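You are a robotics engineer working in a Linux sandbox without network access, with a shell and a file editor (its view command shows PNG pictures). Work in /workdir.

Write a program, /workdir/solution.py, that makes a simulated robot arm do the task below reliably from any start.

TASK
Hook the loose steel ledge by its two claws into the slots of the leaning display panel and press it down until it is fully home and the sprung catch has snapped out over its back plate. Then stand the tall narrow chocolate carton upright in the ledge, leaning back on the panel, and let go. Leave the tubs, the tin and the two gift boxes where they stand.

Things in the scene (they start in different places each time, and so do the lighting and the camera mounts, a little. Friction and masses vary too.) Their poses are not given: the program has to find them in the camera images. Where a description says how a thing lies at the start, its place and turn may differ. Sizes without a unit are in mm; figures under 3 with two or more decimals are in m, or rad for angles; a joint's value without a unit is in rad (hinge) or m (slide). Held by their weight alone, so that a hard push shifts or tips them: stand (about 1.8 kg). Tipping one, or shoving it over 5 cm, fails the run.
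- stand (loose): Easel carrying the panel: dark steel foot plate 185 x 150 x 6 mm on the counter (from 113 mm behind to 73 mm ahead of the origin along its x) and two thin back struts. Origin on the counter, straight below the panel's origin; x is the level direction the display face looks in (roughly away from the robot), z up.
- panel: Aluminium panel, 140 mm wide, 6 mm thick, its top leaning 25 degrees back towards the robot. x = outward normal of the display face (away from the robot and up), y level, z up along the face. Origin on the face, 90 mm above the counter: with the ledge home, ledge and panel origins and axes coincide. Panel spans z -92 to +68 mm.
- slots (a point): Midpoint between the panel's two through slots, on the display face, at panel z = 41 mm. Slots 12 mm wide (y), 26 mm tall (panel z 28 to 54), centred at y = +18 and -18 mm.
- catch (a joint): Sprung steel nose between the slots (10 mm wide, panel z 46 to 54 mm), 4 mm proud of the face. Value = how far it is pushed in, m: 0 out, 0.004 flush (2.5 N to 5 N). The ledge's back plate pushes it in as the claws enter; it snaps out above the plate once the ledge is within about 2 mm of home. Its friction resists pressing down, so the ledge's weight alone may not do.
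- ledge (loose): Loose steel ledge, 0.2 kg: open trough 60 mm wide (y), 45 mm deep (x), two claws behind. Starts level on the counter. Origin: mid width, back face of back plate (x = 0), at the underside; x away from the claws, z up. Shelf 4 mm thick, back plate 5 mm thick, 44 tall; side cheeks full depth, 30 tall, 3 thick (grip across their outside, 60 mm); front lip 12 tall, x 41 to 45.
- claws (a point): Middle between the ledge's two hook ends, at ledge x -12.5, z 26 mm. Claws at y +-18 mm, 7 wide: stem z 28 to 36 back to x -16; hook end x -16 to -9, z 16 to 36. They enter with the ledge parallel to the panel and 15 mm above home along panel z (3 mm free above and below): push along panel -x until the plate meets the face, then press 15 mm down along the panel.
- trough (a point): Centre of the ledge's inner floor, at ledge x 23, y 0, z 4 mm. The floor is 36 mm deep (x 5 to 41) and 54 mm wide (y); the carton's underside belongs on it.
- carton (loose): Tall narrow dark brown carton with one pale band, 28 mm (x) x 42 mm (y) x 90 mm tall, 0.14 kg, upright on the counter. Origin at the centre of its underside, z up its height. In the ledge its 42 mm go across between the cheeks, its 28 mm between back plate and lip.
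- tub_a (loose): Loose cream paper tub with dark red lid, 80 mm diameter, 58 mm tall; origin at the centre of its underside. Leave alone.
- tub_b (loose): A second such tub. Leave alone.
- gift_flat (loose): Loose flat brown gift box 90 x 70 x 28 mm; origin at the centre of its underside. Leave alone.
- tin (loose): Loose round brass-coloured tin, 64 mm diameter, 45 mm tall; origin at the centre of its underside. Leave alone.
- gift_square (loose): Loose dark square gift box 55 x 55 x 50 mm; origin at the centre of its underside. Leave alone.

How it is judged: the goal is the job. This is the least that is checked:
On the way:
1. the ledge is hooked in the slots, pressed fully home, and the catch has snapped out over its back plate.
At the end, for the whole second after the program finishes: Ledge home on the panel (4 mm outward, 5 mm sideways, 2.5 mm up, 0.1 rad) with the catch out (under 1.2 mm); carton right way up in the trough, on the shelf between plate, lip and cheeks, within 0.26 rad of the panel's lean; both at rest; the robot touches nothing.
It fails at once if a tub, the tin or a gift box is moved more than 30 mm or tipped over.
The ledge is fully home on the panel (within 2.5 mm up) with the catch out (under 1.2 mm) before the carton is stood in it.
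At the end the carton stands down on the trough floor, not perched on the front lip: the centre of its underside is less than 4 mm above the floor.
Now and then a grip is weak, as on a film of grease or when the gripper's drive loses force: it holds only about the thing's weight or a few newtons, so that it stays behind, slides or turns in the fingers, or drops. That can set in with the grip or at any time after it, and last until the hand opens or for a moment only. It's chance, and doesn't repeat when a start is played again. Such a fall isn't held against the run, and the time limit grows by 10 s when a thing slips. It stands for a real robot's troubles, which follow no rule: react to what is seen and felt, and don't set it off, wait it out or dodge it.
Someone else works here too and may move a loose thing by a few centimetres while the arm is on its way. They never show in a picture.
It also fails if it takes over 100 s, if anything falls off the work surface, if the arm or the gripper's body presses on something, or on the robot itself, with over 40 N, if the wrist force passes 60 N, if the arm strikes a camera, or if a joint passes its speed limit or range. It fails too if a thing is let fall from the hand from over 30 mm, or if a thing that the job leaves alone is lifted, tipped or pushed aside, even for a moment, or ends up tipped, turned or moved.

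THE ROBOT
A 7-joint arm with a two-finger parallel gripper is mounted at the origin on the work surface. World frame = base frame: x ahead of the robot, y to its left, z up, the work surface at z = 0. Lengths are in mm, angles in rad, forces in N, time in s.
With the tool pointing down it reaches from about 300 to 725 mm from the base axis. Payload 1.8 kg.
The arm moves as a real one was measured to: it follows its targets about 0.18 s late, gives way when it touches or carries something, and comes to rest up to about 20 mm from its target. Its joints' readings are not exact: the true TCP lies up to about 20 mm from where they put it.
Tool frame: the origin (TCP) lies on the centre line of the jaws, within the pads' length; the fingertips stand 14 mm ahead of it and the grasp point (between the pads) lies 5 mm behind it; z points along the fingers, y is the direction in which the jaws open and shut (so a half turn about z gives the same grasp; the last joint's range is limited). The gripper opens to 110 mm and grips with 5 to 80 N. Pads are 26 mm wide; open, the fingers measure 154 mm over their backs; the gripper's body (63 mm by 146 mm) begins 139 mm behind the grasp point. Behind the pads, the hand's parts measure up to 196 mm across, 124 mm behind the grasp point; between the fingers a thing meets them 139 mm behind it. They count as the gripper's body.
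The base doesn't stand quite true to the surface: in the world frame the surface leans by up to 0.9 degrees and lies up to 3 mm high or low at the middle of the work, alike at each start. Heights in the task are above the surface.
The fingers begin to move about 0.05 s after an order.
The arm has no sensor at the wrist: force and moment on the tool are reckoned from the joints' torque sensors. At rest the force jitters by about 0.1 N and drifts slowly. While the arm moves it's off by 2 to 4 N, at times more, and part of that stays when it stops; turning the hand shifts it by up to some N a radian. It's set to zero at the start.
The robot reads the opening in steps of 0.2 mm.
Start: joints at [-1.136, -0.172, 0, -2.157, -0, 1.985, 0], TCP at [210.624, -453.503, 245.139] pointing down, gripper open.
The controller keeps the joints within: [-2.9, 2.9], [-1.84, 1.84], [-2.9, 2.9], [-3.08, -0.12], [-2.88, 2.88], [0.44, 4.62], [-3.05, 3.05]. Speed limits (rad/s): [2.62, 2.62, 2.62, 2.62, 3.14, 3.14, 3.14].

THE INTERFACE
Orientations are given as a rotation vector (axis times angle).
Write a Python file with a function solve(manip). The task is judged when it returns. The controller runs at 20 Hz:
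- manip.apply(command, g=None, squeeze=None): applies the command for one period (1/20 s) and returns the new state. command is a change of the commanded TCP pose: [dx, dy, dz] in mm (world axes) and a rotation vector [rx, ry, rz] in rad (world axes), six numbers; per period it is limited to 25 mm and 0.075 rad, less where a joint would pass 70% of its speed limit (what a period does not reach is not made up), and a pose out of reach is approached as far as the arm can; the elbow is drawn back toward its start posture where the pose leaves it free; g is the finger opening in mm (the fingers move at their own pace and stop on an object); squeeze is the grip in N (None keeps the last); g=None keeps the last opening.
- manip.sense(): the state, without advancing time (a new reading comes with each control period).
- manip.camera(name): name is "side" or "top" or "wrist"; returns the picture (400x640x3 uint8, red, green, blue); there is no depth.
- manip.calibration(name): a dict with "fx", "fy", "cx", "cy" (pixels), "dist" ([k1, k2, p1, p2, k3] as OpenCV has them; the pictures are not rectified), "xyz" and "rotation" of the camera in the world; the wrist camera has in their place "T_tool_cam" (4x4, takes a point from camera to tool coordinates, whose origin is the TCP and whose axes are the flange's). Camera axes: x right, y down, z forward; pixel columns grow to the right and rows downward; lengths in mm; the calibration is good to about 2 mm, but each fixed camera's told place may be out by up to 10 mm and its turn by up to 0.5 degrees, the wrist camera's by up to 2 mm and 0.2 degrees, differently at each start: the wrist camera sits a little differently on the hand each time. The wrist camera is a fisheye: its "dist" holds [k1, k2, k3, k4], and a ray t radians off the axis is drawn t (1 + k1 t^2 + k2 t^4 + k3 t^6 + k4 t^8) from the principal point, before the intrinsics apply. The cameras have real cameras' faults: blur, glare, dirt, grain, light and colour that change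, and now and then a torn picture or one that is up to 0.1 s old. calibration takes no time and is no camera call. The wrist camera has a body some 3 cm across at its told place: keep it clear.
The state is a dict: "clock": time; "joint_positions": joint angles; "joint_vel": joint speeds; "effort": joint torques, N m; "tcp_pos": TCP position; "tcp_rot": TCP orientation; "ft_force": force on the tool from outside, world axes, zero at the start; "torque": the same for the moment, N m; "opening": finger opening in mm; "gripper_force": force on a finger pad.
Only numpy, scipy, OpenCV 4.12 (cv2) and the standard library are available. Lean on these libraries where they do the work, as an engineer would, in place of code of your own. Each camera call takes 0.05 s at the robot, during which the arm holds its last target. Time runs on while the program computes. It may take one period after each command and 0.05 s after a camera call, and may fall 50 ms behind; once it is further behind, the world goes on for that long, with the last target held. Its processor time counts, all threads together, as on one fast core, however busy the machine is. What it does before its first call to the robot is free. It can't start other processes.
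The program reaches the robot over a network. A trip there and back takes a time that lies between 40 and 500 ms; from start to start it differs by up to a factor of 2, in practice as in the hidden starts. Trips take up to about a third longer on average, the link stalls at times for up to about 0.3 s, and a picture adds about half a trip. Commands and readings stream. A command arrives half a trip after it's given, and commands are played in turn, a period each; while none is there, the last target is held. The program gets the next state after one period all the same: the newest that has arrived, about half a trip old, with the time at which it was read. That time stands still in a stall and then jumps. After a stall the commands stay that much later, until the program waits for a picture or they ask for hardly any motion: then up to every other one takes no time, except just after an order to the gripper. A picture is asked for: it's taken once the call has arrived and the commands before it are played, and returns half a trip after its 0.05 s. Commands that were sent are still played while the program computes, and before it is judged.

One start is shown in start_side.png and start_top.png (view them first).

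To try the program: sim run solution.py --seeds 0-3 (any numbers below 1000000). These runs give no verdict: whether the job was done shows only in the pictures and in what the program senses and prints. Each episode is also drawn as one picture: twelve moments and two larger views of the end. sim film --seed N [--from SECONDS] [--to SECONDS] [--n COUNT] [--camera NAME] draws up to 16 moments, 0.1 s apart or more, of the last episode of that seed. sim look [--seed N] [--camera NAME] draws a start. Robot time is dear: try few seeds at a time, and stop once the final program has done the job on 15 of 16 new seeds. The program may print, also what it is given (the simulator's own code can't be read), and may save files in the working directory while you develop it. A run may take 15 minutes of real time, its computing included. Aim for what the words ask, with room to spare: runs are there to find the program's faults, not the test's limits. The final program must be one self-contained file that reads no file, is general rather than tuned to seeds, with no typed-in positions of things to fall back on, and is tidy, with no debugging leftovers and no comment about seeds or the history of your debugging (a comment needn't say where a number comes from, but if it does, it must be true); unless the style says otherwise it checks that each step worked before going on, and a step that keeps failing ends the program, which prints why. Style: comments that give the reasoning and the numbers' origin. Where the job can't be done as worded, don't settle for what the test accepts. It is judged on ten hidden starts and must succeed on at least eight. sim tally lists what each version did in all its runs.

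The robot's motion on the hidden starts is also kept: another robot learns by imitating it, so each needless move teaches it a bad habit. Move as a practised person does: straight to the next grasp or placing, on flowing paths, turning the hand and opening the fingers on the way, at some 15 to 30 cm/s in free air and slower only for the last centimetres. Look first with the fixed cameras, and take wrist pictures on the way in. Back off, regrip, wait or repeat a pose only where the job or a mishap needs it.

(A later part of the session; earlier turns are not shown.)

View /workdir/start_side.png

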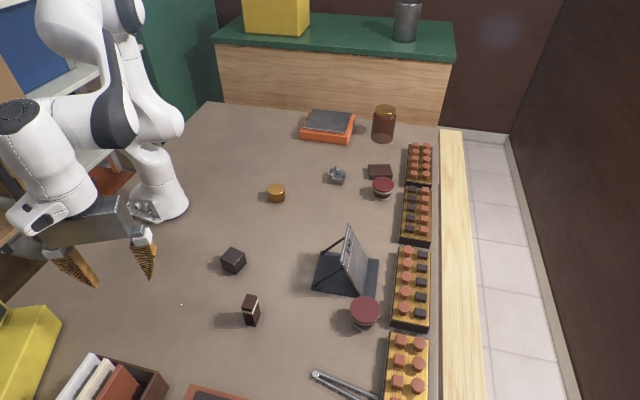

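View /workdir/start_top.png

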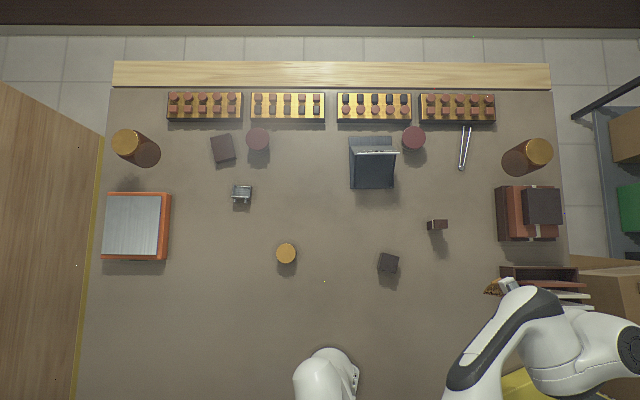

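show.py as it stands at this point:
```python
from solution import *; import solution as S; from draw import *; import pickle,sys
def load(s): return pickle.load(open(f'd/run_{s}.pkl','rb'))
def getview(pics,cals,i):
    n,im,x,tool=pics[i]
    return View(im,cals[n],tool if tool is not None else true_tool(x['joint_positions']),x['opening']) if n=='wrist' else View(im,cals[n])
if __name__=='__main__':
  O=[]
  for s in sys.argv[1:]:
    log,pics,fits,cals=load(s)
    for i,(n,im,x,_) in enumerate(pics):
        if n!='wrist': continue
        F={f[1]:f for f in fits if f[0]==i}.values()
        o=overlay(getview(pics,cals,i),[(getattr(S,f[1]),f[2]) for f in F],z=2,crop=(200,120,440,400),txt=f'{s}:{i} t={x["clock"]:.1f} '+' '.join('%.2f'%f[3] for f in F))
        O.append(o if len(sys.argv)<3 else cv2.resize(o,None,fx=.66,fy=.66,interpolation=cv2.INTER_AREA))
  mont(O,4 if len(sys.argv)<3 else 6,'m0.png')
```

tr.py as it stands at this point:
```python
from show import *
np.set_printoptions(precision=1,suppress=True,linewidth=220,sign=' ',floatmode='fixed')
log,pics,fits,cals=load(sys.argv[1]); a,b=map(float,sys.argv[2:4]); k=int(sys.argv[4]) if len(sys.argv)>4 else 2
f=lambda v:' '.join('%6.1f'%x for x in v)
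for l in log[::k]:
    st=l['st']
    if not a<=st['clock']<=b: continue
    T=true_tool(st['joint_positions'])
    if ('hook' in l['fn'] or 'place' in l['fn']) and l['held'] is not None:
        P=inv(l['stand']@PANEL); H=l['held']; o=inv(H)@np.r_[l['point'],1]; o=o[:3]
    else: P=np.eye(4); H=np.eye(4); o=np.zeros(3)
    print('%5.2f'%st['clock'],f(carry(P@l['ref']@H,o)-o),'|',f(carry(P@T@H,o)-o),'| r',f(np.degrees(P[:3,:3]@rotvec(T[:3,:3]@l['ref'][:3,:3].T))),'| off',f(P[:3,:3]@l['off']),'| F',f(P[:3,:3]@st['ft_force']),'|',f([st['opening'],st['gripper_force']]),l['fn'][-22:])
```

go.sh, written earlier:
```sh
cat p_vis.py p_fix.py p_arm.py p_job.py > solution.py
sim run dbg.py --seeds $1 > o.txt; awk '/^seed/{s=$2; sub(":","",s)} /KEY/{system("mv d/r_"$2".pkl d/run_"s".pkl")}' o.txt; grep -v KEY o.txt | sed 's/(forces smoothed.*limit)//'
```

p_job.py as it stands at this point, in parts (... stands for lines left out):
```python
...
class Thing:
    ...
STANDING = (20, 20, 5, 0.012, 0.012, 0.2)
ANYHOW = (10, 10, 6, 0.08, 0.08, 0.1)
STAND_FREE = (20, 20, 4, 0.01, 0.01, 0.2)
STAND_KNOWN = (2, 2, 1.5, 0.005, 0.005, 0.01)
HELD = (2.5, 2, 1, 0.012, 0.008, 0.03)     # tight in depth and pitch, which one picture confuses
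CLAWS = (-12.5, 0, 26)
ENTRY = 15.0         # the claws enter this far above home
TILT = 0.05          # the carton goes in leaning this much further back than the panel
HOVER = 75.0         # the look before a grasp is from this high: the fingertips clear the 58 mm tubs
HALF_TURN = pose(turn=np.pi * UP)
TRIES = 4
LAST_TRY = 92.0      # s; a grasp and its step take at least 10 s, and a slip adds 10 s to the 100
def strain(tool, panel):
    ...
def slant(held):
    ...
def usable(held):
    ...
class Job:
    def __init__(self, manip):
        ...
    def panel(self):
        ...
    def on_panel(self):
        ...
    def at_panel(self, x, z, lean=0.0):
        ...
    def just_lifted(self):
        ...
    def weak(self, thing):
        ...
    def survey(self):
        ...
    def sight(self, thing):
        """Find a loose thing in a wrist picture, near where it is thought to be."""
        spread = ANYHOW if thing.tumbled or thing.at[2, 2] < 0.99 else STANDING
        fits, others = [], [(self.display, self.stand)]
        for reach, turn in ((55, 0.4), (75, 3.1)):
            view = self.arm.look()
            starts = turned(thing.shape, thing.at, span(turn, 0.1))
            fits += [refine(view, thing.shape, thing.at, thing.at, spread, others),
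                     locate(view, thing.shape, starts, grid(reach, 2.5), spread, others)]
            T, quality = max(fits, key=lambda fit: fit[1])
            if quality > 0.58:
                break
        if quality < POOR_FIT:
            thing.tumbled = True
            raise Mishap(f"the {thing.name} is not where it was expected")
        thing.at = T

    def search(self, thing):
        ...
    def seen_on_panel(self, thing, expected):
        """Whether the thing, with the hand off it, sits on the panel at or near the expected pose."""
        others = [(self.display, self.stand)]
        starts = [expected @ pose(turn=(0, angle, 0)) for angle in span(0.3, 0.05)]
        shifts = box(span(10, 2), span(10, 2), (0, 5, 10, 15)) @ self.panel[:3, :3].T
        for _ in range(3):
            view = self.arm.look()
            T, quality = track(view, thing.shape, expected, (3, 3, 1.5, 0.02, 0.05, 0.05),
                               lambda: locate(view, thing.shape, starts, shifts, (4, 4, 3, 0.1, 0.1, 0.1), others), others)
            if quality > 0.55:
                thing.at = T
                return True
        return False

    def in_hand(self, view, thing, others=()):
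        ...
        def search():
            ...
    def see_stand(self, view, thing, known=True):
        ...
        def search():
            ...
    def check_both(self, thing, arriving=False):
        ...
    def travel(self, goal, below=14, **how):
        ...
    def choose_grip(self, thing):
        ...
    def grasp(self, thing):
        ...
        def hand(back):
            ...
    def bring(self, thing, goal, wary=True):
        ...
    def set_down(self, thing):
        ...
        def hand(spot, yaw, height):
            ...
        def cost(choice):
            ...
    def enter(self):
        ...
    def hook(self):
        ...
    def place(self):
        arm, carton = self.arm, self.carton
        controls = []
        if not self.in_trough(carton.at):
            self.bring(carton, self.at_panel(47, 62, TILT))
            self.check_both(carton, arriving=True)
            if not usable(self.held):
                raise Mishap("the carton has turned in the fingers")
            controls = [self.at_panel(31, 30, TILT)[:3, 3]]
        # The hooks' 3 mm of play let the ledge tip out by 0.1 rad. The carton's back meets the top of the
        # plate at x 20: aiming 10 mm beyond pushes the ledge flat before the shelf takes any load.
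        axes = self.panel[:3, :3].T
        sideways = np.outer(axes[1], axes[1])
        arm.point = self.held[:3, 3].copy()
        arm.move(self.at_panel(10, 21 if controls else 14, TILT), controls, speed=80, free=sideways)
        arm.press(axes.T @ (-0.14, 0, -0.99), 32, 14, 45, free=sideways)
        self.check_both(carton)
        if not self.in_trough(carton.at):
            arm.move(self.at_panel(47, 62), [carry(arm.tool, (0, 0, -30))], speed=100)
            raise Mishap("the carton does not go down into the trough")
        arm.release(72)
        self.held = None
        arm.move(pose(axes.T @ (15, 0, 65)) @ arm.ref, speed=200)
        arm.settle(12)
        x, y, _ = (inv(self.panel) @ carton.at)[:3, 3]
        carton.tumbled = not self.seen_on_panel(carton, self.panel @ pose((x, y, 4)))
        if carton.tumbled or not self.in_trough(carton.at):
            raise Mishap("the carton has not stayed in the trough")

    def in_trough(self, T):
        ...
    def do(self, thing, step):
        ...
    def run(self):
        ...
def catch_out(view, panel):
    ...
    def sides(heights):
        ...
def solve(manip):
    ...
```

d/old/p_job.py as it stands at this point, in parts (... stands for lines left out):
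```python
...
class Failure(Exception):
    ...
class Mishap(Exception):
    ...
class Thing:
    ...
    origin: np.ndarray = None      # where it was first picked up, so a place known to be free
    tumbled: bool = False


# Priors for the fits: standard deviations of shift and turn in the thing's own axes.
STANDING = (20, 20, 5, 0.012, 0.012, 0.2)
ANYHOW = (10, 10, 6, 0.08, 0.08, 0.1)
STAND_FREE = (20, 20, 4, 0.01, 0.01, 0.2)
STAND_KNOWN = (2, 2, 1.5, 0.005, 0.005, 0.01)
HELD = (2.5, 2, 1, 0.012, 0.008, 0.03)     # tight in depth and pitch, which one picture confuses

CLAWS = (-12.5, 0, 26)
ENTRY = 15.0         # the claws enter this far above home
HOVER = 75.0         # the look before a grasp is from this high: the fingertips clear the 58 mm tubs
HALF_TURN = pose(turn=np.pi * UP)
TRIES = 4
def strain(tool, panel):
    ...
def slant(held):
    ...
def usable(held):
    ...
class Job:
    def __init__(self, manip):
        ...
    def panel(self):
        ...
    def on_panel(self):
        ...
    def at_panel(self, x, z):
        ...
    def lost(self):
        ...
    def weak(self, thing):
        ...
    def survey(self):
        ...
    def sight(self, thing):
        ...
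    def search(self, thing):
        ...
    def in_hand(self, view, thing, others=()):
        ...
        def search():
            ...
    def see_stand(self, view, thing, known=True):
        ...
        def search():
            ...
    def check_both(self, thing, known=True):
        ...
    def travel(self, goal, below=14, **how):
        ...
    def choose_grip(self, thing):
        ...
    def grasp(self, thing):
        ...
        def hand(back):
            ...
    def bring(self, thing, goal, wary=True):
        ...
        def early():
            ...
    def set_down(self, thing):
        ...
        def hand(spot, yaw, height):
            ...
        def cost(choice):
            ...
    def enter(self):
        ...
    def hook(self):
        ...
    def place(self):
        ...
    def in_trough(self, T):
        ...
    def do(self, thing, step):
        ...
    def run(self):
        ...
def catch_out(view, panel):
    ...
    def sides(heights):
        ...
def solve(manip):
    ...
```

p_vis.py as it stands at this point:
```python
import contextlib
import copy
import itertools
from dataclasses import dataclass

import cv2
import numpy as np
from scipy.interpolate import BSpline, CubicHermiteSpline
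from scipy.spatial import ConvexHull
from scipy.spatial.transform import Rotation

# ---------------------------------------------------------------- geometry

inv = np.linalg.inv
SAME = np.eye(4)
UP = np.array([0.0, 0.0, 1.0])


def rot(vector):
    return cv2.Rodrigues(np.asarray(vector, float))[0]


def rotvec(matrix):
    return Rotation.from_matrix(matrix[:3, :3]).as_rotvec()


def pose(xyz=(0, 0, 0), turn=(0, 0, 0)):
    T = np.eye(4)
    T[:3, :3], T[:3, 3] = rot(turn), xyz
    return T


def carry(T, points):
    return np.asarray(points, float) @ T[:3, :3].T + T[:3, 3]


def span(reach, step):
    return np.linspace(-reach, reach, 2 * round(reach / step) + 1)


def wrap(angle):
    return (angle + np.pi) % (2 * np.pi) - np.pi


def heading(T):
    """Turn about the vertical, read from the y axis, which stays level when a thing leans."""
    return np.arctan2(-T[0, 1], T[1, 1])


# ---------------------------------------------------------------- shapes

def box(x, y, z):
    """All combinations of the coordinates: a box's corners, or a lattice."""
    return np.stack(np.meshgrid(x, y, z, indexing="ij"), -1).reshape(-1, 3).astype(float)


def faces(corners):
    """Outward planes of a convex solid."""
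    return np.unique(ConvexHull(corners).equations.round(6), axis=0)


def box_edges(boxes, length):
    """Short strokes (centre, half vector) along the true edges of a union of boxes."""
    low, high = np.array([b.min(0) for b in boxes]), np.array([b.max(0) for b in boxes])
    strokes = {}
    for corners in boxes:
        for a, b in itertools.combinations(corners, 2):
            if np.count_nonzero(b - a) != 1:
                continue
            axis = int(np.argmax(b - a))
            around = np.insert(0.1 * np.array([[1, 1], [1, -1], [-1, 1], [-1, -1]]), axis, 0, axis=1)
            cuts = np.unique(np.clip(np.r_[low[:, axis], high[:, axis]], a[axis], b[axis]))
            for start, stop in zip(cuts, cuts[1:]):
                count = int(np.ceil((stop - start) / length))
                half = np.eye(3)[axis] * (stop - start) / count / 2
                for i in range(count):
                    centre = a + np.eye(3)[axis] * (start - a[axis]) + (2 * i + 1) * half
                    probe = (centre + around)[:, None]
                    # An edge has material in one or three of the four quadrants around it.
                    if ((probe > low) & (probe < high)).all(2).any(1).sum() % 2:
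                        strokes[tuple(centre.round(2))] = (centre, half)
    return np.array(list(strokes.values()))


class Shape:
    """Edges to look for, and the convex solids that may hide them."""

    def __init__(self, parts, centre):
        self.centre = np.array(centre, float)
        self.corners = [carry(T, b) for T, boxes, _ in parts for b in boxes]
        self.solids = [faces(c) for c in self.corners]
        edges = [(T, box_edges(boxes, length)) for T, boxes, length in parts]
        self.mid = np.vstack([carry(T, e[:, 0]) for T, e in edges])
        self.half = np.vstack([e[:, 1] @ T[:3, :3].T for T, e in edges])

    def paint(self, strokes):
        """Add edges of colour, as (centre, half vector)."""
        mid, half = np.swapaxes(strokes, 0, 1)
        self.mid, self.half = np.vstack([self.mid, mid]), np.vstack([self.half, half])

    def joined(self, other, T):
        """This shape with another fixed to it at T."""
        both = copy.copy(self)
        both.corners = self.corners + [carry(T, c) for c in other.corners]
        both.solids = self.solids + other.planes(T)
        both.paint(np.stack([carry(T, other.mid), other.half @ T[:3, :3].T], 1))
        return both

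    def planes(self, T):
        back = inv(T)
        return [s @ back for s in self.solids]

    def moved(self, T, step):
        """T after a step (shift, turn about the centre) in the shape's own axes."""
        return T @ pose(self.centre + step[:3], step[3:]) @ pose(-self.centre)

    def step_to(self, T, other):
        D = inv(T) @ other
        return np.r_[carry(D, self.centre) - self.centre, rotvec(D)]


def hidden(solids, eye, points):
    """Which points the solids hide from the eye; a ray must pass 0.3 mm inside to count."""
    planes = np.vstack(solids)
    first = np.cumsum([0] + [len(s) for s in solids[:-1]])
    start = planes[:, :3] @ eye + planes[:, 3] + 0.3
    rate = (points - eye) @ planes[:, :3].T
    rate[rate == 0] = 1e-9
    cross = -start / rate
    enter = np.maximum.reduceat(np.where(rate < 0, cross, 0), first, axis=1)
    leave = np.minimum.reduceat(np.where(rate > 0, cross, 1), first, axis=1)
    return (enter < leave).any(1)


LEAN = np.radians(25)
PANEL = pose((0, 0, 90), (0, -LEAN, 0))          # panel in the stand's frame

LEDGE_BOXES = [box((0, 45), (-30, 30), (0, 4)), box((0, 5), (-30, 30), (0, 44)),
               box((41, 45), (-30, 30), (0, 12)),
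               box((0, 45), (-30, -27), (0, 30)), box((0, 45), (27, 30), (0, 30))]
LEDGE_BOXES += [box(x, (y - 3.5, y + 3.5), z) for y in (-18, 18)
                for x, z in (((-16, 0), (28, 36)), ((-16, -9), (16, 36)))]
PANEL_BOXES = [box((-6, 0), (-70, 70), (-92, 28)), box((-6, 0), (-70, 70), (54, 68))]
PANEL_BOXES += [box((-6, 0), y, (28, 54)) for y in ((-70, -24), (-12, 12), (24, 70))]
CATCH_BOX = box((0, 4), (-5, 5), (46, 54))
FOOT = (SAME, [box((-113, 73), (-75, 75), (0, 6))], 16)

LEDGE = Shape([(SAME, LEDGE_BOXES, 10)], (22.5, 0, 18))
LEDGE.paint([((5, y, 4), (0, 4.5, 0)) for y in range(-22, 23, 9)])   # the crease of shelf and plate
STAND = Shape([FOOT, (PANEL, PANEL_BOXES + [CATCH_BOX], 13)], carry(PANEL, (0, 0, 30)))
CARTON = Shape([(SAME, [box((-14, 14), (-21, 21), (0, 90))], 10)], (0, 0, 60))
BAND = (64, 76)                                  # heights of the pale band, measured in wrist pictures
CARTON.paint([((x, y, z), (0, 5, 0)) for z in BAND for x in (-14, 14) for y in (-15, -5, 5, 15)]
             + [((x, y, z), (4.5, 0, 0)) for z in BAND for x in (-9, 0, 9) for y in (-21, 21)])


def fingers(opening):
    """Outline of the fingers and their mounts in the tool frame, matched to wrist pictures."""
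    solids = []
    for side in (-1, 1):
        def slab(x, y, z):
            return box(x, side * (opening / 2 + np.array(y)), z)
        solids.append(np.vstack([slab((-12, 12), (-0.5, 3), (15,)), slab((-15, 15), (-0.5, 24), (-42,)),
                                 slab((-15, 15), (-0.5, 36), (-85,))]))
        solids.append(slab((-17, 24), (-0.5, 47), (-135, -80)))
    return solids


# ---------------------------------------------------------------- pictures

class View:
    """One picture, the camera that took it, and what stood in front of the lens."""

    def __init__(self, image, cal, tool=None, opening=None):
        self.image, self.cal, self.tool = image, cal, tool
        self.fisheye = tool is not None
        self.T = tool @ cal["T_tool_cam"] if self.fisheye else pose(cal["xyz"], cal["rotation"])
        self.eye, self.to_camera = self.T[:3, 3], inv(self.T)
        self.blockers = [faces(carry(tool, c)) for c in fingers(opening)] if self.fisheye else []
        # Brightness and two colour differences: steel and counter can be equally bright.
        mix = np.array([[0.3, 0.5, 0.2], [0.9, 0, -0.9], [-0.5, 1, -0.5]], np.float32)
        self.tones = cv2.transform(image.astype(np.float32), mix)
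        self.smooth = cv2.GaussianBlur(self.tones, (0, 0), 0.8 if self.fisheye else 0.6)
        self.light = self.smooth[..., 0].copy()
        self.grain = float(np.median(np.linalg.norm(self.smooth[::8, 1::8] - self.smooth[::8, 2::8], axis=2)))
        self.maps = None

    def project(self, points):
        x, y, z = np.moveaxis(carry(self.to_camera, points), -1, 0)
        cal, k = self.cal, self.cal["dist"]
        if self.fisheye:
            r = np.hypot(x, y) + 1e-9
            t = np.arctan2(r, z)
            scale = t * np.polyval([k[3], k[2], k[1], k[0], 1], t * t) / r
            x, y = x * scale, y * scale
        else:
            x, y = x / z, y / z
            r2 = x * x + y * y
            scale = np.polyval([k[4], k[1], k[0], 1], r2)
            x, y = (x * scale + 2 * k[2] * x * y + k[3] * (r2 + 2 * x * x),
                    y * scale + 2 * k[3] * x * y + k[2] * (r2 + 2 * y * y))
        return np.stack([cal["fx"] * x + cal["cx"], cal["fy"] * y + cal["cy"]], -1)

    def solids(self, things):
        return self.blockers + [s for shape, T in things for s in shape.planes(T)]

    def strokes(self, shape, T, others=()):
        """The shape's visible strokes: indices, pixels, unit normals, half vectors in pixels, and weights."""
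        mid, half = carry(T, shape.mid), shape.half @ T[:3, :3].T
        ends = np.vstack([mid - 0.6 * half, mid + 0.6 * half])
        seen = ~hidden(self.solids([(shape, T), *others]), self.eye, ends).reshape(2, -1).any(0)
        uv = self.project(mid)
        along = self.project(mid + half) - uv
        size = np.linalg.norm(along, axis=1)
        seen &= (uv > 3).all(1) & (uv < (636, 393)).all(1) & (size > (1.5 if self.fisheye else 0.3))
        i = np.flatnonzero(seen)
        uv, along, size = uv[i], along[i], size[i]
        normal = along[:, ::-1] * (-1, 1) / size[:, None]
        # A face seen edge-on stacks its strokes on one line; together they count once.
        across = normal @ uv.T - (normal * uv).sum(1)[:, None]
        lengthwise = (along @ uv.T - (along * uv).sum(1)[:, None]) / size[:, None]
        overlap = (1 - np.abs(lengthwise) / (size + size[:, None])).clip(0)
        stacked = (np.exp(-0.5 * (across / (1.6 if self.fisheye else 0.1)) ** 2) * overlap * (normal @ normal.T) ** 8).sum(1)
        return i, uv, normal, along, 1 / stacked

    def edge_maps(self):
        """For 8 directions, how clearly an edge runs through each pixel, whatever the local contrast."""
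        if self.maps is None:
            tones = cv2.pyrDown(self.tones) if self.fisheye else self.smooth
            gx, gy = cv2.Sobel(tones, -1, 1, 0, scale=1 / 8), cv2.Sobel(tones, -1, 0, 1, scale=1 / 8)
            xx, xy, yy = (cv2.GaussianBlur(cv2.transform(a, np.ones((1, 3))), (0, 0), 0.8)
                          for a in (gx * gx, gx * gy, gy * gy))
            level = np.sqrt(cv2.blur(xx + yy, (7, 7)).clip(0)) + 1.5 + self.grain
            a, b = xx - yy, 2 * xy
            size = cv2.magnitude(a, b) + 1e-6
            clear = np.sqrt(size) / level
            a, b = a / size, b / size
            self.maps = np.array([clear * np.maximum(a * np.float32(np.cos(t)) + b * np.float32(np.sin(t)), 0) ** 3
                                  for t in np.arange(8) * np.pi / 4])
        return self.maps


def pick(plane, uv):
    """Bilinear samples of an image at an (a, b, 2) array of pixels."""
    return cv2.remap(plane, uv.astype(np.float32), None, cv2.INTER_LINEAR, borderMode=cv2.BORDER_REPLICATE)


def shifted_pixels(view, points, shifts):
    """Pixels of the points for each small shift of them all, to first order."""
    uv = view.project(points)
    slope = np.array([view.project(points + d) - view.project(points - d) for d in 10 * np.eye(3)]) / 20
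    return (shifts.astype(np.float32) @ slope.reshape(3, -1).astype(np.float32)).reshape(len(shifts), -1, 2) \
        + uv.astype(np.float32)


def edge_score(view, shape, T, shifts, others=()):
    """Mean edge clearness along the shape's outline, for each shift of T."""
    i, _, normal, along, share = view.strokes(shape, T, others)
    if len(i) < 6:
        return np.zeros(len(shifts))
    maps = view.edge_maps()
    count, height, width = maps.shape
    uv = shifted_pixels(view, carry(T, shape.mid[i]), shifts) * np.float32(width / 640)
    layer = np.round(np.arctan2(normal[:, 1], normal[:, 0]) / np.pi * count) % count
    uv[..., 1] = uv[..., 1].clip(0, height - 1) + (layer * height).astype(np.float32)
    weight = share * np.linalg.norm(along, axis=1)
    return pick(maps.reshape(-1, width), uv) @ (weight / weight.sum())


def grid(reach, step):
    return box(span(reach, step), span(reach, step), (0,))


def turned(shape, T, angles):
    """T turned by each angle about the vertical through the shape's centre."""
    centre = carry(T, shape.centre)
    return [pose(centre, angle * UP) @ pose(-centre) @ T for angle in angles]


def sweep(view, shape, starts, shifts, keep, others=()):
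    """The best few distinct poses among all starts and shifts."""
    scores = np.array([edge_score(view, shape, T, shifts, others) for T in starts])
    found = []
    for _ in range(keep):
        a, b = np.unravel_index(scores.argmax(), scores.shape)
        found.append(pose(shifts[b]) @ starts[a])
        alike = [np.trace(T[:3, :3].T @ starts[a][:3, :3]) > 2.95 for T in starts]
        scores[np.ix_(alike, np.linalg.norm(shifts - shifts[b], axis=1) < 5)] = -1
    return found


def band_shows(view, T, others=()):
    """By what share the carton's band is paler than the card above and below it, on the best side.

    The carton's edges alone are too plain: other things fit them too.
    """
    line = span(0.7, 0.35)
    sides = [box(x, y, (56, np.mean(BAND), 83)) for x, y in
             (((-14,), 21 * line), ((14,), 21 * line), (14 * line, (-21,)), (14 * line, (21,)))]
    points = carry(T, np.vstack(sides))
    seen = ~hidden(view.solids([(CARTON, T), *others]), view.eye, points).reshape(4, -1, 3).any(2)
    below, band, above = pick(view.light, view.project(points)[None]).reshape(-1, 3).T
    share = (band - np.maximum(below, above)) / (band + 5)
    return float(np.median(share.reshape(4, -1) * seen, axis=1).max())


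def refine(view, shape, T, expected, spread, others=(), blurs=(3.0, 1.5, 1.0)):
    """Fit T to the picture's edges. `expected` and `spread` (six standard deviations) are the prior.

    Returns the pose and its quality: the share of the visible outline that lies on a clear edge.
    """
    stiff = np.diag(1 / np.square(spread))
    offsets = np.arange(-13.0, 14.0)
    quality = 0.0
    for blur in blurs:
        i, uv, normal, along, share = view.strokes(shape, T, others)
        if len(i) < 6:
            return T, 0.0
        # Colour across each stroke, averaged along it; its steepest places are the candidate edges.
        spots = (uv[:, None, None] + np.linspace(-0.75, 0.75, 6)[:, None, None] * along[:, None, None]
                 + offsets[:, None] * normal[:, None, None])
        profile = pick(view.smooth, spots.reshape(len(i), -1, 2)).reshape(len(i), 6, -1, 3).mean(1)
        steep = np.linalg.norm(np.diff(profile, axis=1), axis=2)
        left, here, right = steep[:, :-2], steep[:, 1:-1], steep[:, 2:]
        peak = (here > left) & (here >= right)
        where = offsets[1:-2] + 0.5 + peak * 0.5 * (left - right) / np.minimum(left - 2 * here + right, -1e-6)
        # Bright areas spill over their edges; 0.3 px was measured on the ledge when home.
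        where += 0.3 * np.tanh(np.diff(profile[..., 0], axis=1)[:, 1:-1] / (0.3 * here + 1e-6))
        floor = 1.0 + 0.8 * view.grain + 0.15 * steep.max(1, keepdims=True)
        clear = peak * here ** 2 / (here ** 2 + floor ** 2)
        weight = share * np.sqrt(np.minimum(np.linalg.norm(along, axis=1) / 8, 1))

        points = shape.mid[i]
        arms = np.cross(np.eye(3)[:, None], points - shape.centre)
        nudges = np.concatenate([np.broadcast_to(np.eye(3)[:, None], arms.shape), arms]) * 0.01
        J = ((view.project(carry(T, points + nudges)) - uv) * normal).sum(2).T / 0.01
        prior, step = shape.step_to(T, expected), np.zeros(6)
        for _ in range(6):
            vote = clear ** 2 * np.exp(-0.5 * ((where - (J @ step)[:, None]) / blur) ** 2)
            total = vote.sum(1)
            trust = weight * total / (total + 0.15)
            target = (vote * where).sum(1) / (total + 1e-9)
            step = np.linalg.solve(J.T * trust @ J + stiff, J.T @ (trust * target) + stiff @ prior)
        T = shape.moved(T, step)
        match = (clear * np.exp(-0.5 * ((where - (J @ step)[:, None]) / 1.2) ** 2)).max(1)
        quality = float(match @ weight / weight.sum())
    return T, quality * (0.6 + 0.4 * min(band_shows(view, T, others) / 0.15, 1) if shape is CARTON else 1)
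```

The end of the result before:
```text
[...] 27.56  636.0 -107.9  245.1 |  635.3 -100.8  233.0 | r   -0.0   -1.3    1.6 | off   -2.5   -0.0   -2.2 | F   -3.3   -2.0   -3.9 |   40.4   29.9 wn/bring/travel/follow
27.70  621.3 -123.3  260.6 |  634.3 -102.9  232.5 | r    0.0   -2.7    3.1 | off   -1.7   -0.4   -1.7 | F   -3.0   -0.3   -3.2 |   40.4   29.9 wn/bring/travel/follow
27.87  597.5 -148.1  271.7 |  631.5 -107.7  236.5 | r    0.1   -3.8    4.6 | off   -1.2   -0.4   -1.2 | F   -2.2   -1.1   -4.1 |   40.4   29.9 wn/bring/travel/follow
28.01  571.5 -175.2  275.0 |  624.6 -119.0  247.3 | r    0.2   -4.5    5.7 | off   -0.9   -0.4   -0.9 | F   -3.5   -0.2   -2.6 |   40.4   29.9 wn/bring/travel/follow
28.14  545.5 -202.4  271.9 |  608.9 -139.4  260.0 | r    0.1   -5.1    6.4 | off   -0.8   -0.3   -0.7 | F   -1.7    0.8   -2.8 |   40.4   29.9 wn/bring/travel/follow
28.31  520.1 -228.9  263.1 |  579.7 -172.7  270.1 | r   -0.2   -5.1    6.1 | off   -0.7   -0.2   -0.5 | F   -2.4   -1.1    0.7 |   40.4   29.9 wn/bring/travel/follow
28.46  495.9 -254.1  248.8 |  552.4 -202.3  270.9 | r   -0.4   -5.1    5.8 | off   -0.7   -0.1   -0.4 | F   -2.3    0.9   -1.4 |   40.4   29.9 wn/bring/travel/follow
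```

```bash
cd /workdir && cat > t17.py <<'E'
from show import *
log,pics,fits,cals=load(21); T=[f for f in fits if f[0]==8][-1][2]; st=log[-1]['stand']; disp=STAND.joined(LEDGE,PANEL@pose((0,-2.6,0)))
O=[]
for i in 8,9,10:
    v=getview(pics,cals,i); F,q=refine(v,CARTON,T,T,ANYHOW,[(disp,st)]); print(q,band_shows(v,F,[(disp,st)]),(inv(v.tool)@T).round(2))
    O.append(overlay(v,[(CARTON,F)],z=3,crop=(230,150,410,330),txt='%.2f'%q))
mont(O,3,'m0.png')
E
python t17.py
```

View /workdir/m0.png

```text
0.44155881333544456 0.0 [[ 9.9000e-01 -0.0000e+00  1.2000e-01 -2.5920e+01]
 [-0.0000e+00 -1.0000e+00 -0.0000e+00  5.5500e+00]
 [ 1.2000e-01  0.0000e+00 -9.9000e-01  1.3201e+02]
 [ 0.0000e+00  0.0000e+00  0.0000e+00  1.0000e+00]]
0.44821501146367915 0.0 [[ 1.0000e+00 -0.0000e+00  3.0000e-02 -1.6100e+00]
 [-0.0000e+00 -1.0000e+00  1.0000e-02 -5.0000e+00]
 [ 3.0000e-02 -1.0000e-02 -1.0000e+00  1.4279e+02]
 [ 0.0000e+00  0.0000e+00  0.0000e+00  1.0000e+00]]
0.45221833056313687 0.0 [[ 1.0000e+00 -0.0000e+00  3.0000e-02 -4.0400e+00]
 [-0.0000e+00 -1.0000e+00  1.0000e-02 -3.6700e+00]
 [ 3.0000e-02 -1.0000e-02 -1.0000e+00  1.4641e+02]
 [ 0.0000e+00  0.0000e+00  0.0000e+00  1.0000e+00]]
```

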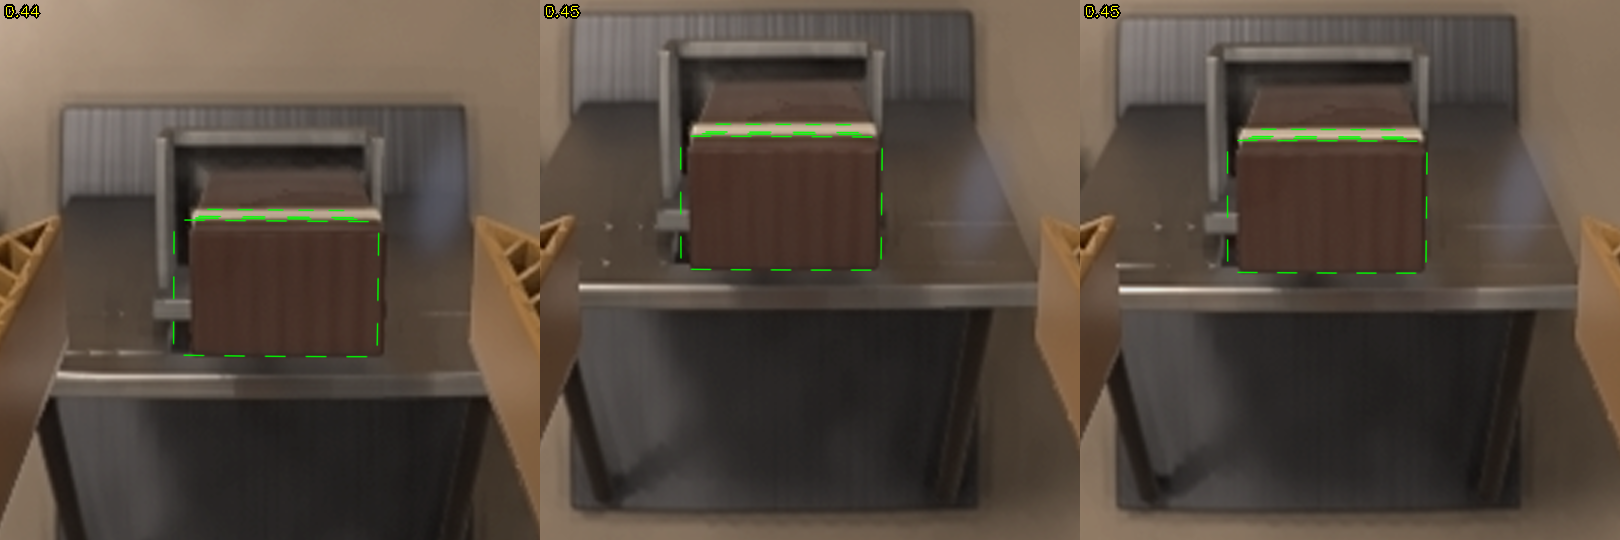

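```bash
cd /workdir && cat > ed5.py <<'E'
s=open('p_job.py').read()
def rep(a,b):
    global s
    assert s.count(a)==1,(s.count(a),a); s=s.replace(a,b)
rep('''            fits += [refine(view, thing.shape, thing.at, thing.at, spread, others),
                     locate(view, thing.shape, starts, grid(reach, 2.5), spread, others)]
''','''            sweep_around = functools.partial(locate, view, thing.shape, starts, grid(reach, 2.5), spread, others)
            # A fallen thing has just been found from close by, so its place is already known well.
            fits.append(track(view, thing.shape, thing.at, JUST_SEEN, sweep_around, others) if thing.tumbled
                        else sweep_around())
''')
rep("expected, (3, 3, 1.5, 0.02, 0.05, 0.05),","expected, JUST_SEEN,")
rep("STAND_FREE =","JUST_SEEN = (3, 3, 1.5, 0.02, 0.05, 0.05)\nSTAND_FREE =")
a=s.index("        arm.press(axes.T @ (-0.14"); b=s.index('            arm.move(self.at_panel(47, 62), [carry')
s=s[:a]+'''        # At full stretch, friction in the joints and on the plate swallows some 15 mm of lead.
        unloaded = arm.force

        def landed(gone):
            return self.on_panel()[2] < 7 and (arm.force - unloaded) @ axes[2] > 8

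        for lead in (20, 28):
            arm.press(-axes[2], (axes @ carry(arm.ref, arm.point))[2] - (axes @ self.panel[:3, 3])[2] - 4 + lead,
                      lead + 6, 45, landed, sideways)
            self.check_both(carton)
            if self.in_trough(carton.at):
                break
        else:
'''+s[b:]
rep('''            arm.press(-axes[2], (axes @ carry(arm.ref, arm.point))[2] - (axes @ self.panel[:3, 3])[2] - 4 + lead,
                      lead + 6, 45, landed, sideways)
''','''            above_floor = (inv(self.panel) @ arm.ref @ self.held)[2, 3] - 4
            arm.press(-axes[2], above_floor + lead, lead + 6, 45, landed, sideways)
''')
open('p_job.py','w').write(s)
s=open('p_vis.py').read(); rep('import copy\n','import copy\nimport functools\n'); open('p_vis.py','w').write(s)
E
python ed5.py; sh go.sh 22-22;  python tr.py 22 24.3 29.5 3
```

```text
seed 22: ran (29.89 s, 0.93 s of it while the program computed)
  peaks : {'wrist_N': 11.29, 'joint_speed': 0.45}
  printed:
          find_ledge [560.1 239.6] 3.83
          find_stand [660.6  20.9] 1.65
          find_carton [ 469. -306.] 2.85
      5.5 2 LEDGE [569.5 244.    7.9] [ -0.6  -0.  171. ] q=0.72 123ms 
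     11.0 3 LEDGE [694.8  19.9 171.2] [22.5 -0.2  5. ] q=0.70 20ms held [-20.7   1.6  20.9] 1.0
     11.1 3 STAND [668.1  20.    8.3] [0.4 0.3 4.9] q=0.80 94ms rel [55.9 -1.6 54.2] [-0.3  2.3  0.3]
     13.2 4 LEDGE [686.   20.4 123.8] [23.2  0.   4.4] q=0.72 25ms held [-20.7   1.6  20.8] 0.9
     13.2 4 STAND [669.1  20.4   8.2] [0.5 0.2 5. ] q=0.76 19ms rel [27.  -1.1 15.4] [-0.4  1.7 -0.5]
     15.8 5 LEDGE [668.4  20.4  96.4] [24.3 -0.3  4.9] q=0.62 165ms held [-20.8   1.6  20.8] 1.0
     15.8 5 STAND [668.8  20.6   8. ] [0.6 0.2 4.9] q=0.75 22ms rel [-0.3  0.1 -1.7] [-0.5  0.5  0.2]
          catch_out True
     19.2 6 CARTON [ 477.4 -308.9    4.3] [ 0.1 -0.  51. ] q=0.79 94ms 
     24.2 7 CARTON [678.4  22.1 170.2] [25.8  1.3  6.8] q=0.73 18ms held [ 0.8  1.7 69.2] -0.5
     24.3 7 STAND [668.5  20.6   7.5] [1.  0.1 5. ] q=0.65 155ms rel [42.4  0.9 60.2] [ 1.9 -0.8  1. ]
     26.9 8 CARTON [686.2  22.2 108.9] [28.4  0.1  5.6] q=0.70 18ms held [ 0.7  1.3 69.5] -0.5
     26.9 8 STAND [669.2  20.4   6.7] [0.7 0.1 5. ] q=0.73 33ms rel [21.7  0.6  3.2] [ 0.3 -3.9  0.6]
     28.6 9 CARTON [689.6  22.4 111.3] [31.2  0.2  5.1] q=0.70 14ms 
    Done: the ledge is home and the carton stands in it.
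seed 22 drawn, picture: /workdir/pics/film_66_22.png
1 run
24.32   49.0   -0.5   61.0 |   43.1   -2.0   60.9 | r    0.6    1.6    0.4 | off    1.0   -1.1   -0.5 | F   -0.5    0.0   -1.6 |   40.4   30.0 place/move/follow
24.48   48.3   -0.4   59.8 |   43.2   -1.6   60.9 | r    0.6    1.6    0.4 | off    1.0   -0.6   -0.5 | F   -0.3    0.2   -0.3 |   40.4   30.0 place/move/follow
24.62   45.3   -0.2   55.0 |   43.3   -0.9   60.9 | r    0.8    1.6    0.5 | off    1.0   -0.1   -0.5 | F    0.6    0.2   -0.6 |   40.4   30.0 place/move/follow
24.76   39.7    0.0   46.8 |   43.6    0.4   60.9 | r    1.0    1.7    0.8 | off    1.0    0.0   -0.5 | F    0.3    0.1   -0.7 |   40.4   30.0 place/move/follow
24.93   32.5    0.2   38.0 |   43.8    1.5   58.3 | r    1.2    1.5    0.9 | off    1.0   -0.3   -0.5 | F    1.7   -0.5    0.3 |   40.4   30.0 place/move/follow
25.07   24.4    0.3   30.1 |   40.0    1.3   51.2 | r    1.2    1.5    0.9 | off    0.9   -0.7   -0.5 | F    1.2   -2.0   -0.9 |   40.4   30.0 place/move/follow
25.22   16.3    0.3   24.3 |   32.3    0.3   41.0 | r    1.1    1.6    0.9 | off    0.9   -0.9   -0.5 | F    3.0    0.1    0.8 |   40.4   30.0 place/move/follow
25.37   11.3    0.2   21.6 |   23.7   -0.8   31.5 | r    1.0    1.6    0.8 | off    0.9   -0.8   -0.4 | F    1.7   -0.2    0.2 |   40.4   30.0 place/move/follow
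25.50   10.0    0.1   21.0 |   20.3   -1.3   26.3 | r    0.7    1.1    0.7 | off    0.9   -0.4   -0.4 | F    3.3   -1.4   -0.9 |   40.4   30.0 place/move/follow
25.68   10.0    0.1   18.8 |   20.4   -1.0   24.5 | r    0.5    0.5    0.7 | off    0.9    0.0   -0.4 | F    2.9   -1.1    1.0 |   40.4   30.0 place/press
25.82   10.0    0.1   12.0 |   20.4   -0.9   24.1 | r    0.4    0.4    0.7 | off    0.9    0.4   -0.4 | F    5.0   -0.9    0.7 |   40.4   30.0 place/press
25.98   10.0    0.1    5.3 |   20.4   -0.8   23.8 | r    0.4    0.3    0.7 | off    0.9    0.5   -0.4 | F    5.3   -0.4    2.1 |   40.4   30.0 place/press
26.12   10.0    0.1   -1.5 |   20.6   -0.3   21.5 | r    0.3    0.1    0.7 | off    0.9    0.6   -0.4 | F    2.8   -0.9    1.5 |   40.4   30.0 place/press
26.27   10.0    0.1   -8.2 |   20.3    0.2   15.4 | r    0.3   -0.0    0.7 | off    0.9    0.5   -0.4 | F    4.5   -1.6    1.7 |   40.4   30.0 place/press
26.41   10.0    0.1  -14.7 |   20.7    0.2    9.6 | r    0.3   -0.3    0.6 | off    0.9    0.3   -0.4 | F    4.8   -1.7    4.1 |   40.4   30.0 place/press
26.57   10.0    0.1  -16.0 |   21.2   -0.1    3.7 | r    0.2   -0.6    0.6 | off    0.9    0.1   -0.4 | F    5.5   -1.2    4.6 |   40.4   30.0 place/press
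26.95   11.3    0.7  -11.9 |   21.7    0.6    3.2 | r    0.1   -0.8    0.7 | off    0.9   -0.1   -0.4 | F    0.7   -0.4   12.7 |   40.4   30.0 ease/relax/move/follow
27.10   21.7    0.6    3.2 |   21.7    0.6    3.2 | r    0.1   -0.8    0.7 | off    0.9   -0.1   -0.4 | F    0.5   -0.2   12.4 |   40.4   30.0 ease/relax/move/follow
27.25   21.7    0.6    3.2 |   22.3    0.5    3.7 | r    0.1   -0.7    0.7 | off    0.9   -0.1   -0.4 | F   -1.4   -0.5    3.4 |   41.0   16.1 place/release
27.40  652.5   20.4  169.9 |  653.7   19.6  172.3 | r   -0.1   -0.6    0.7 | off    1.0    0.0    0.0 | F    1.5   -2.5    0.1 |   69.6    0.0 place/move/follow
27.55  651.0   20.3  176.5 |  654.7   19.1  173.7 | r   -0.2   -0.7    0.7 | off    0.5    0.3   -0.0 | F    0.9   -1.3    0.7 |   71.9    0.0 place/move/follow
27.70  646.1   19.8  197.8 |  654.6   19.3  173.5 | r   -0.2   -0.6    0.7 | off   -0.3    0.7   -0.3 | F    1.0   -0.2    0.5 |   71.9    0.0 place/move/follow
27.84  640.4   19.3  222.4 |  654.1   20.1  174.7 | r   -0.1   -0.4    0.8 | off   -0.8    0.8   -0.5 | F    1.1   -0.8   -2.1 |   71.9    0.0 place/move/follow
27.98  637.8   19.1  233.7 |  652.1   20.8  186.9 | r   -0.1   -0.1    0.8 | off   -1.0    0.7   -0.5 | F    1.1   -2.9   -0.6 |   71.9    0.0 place/move/follow
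28.15  637.6   19.0  234.7 |  648.4   20.5  215.5 | r   -0.0   -0.2    0.9 | off   -1.3    0.5   -0.6 | F    1.4   -1.3    0.0 |   71.9    0.0 place/settle
28.29  637.6   19.0  234.7 |  644.7   19.7  233.8 | r   -0.0   -0.6    0.9 | off   -1.8    0.3   -0.9 | F    1.7   -1.8    0.5 |   71.9    0.0 place/settle
```

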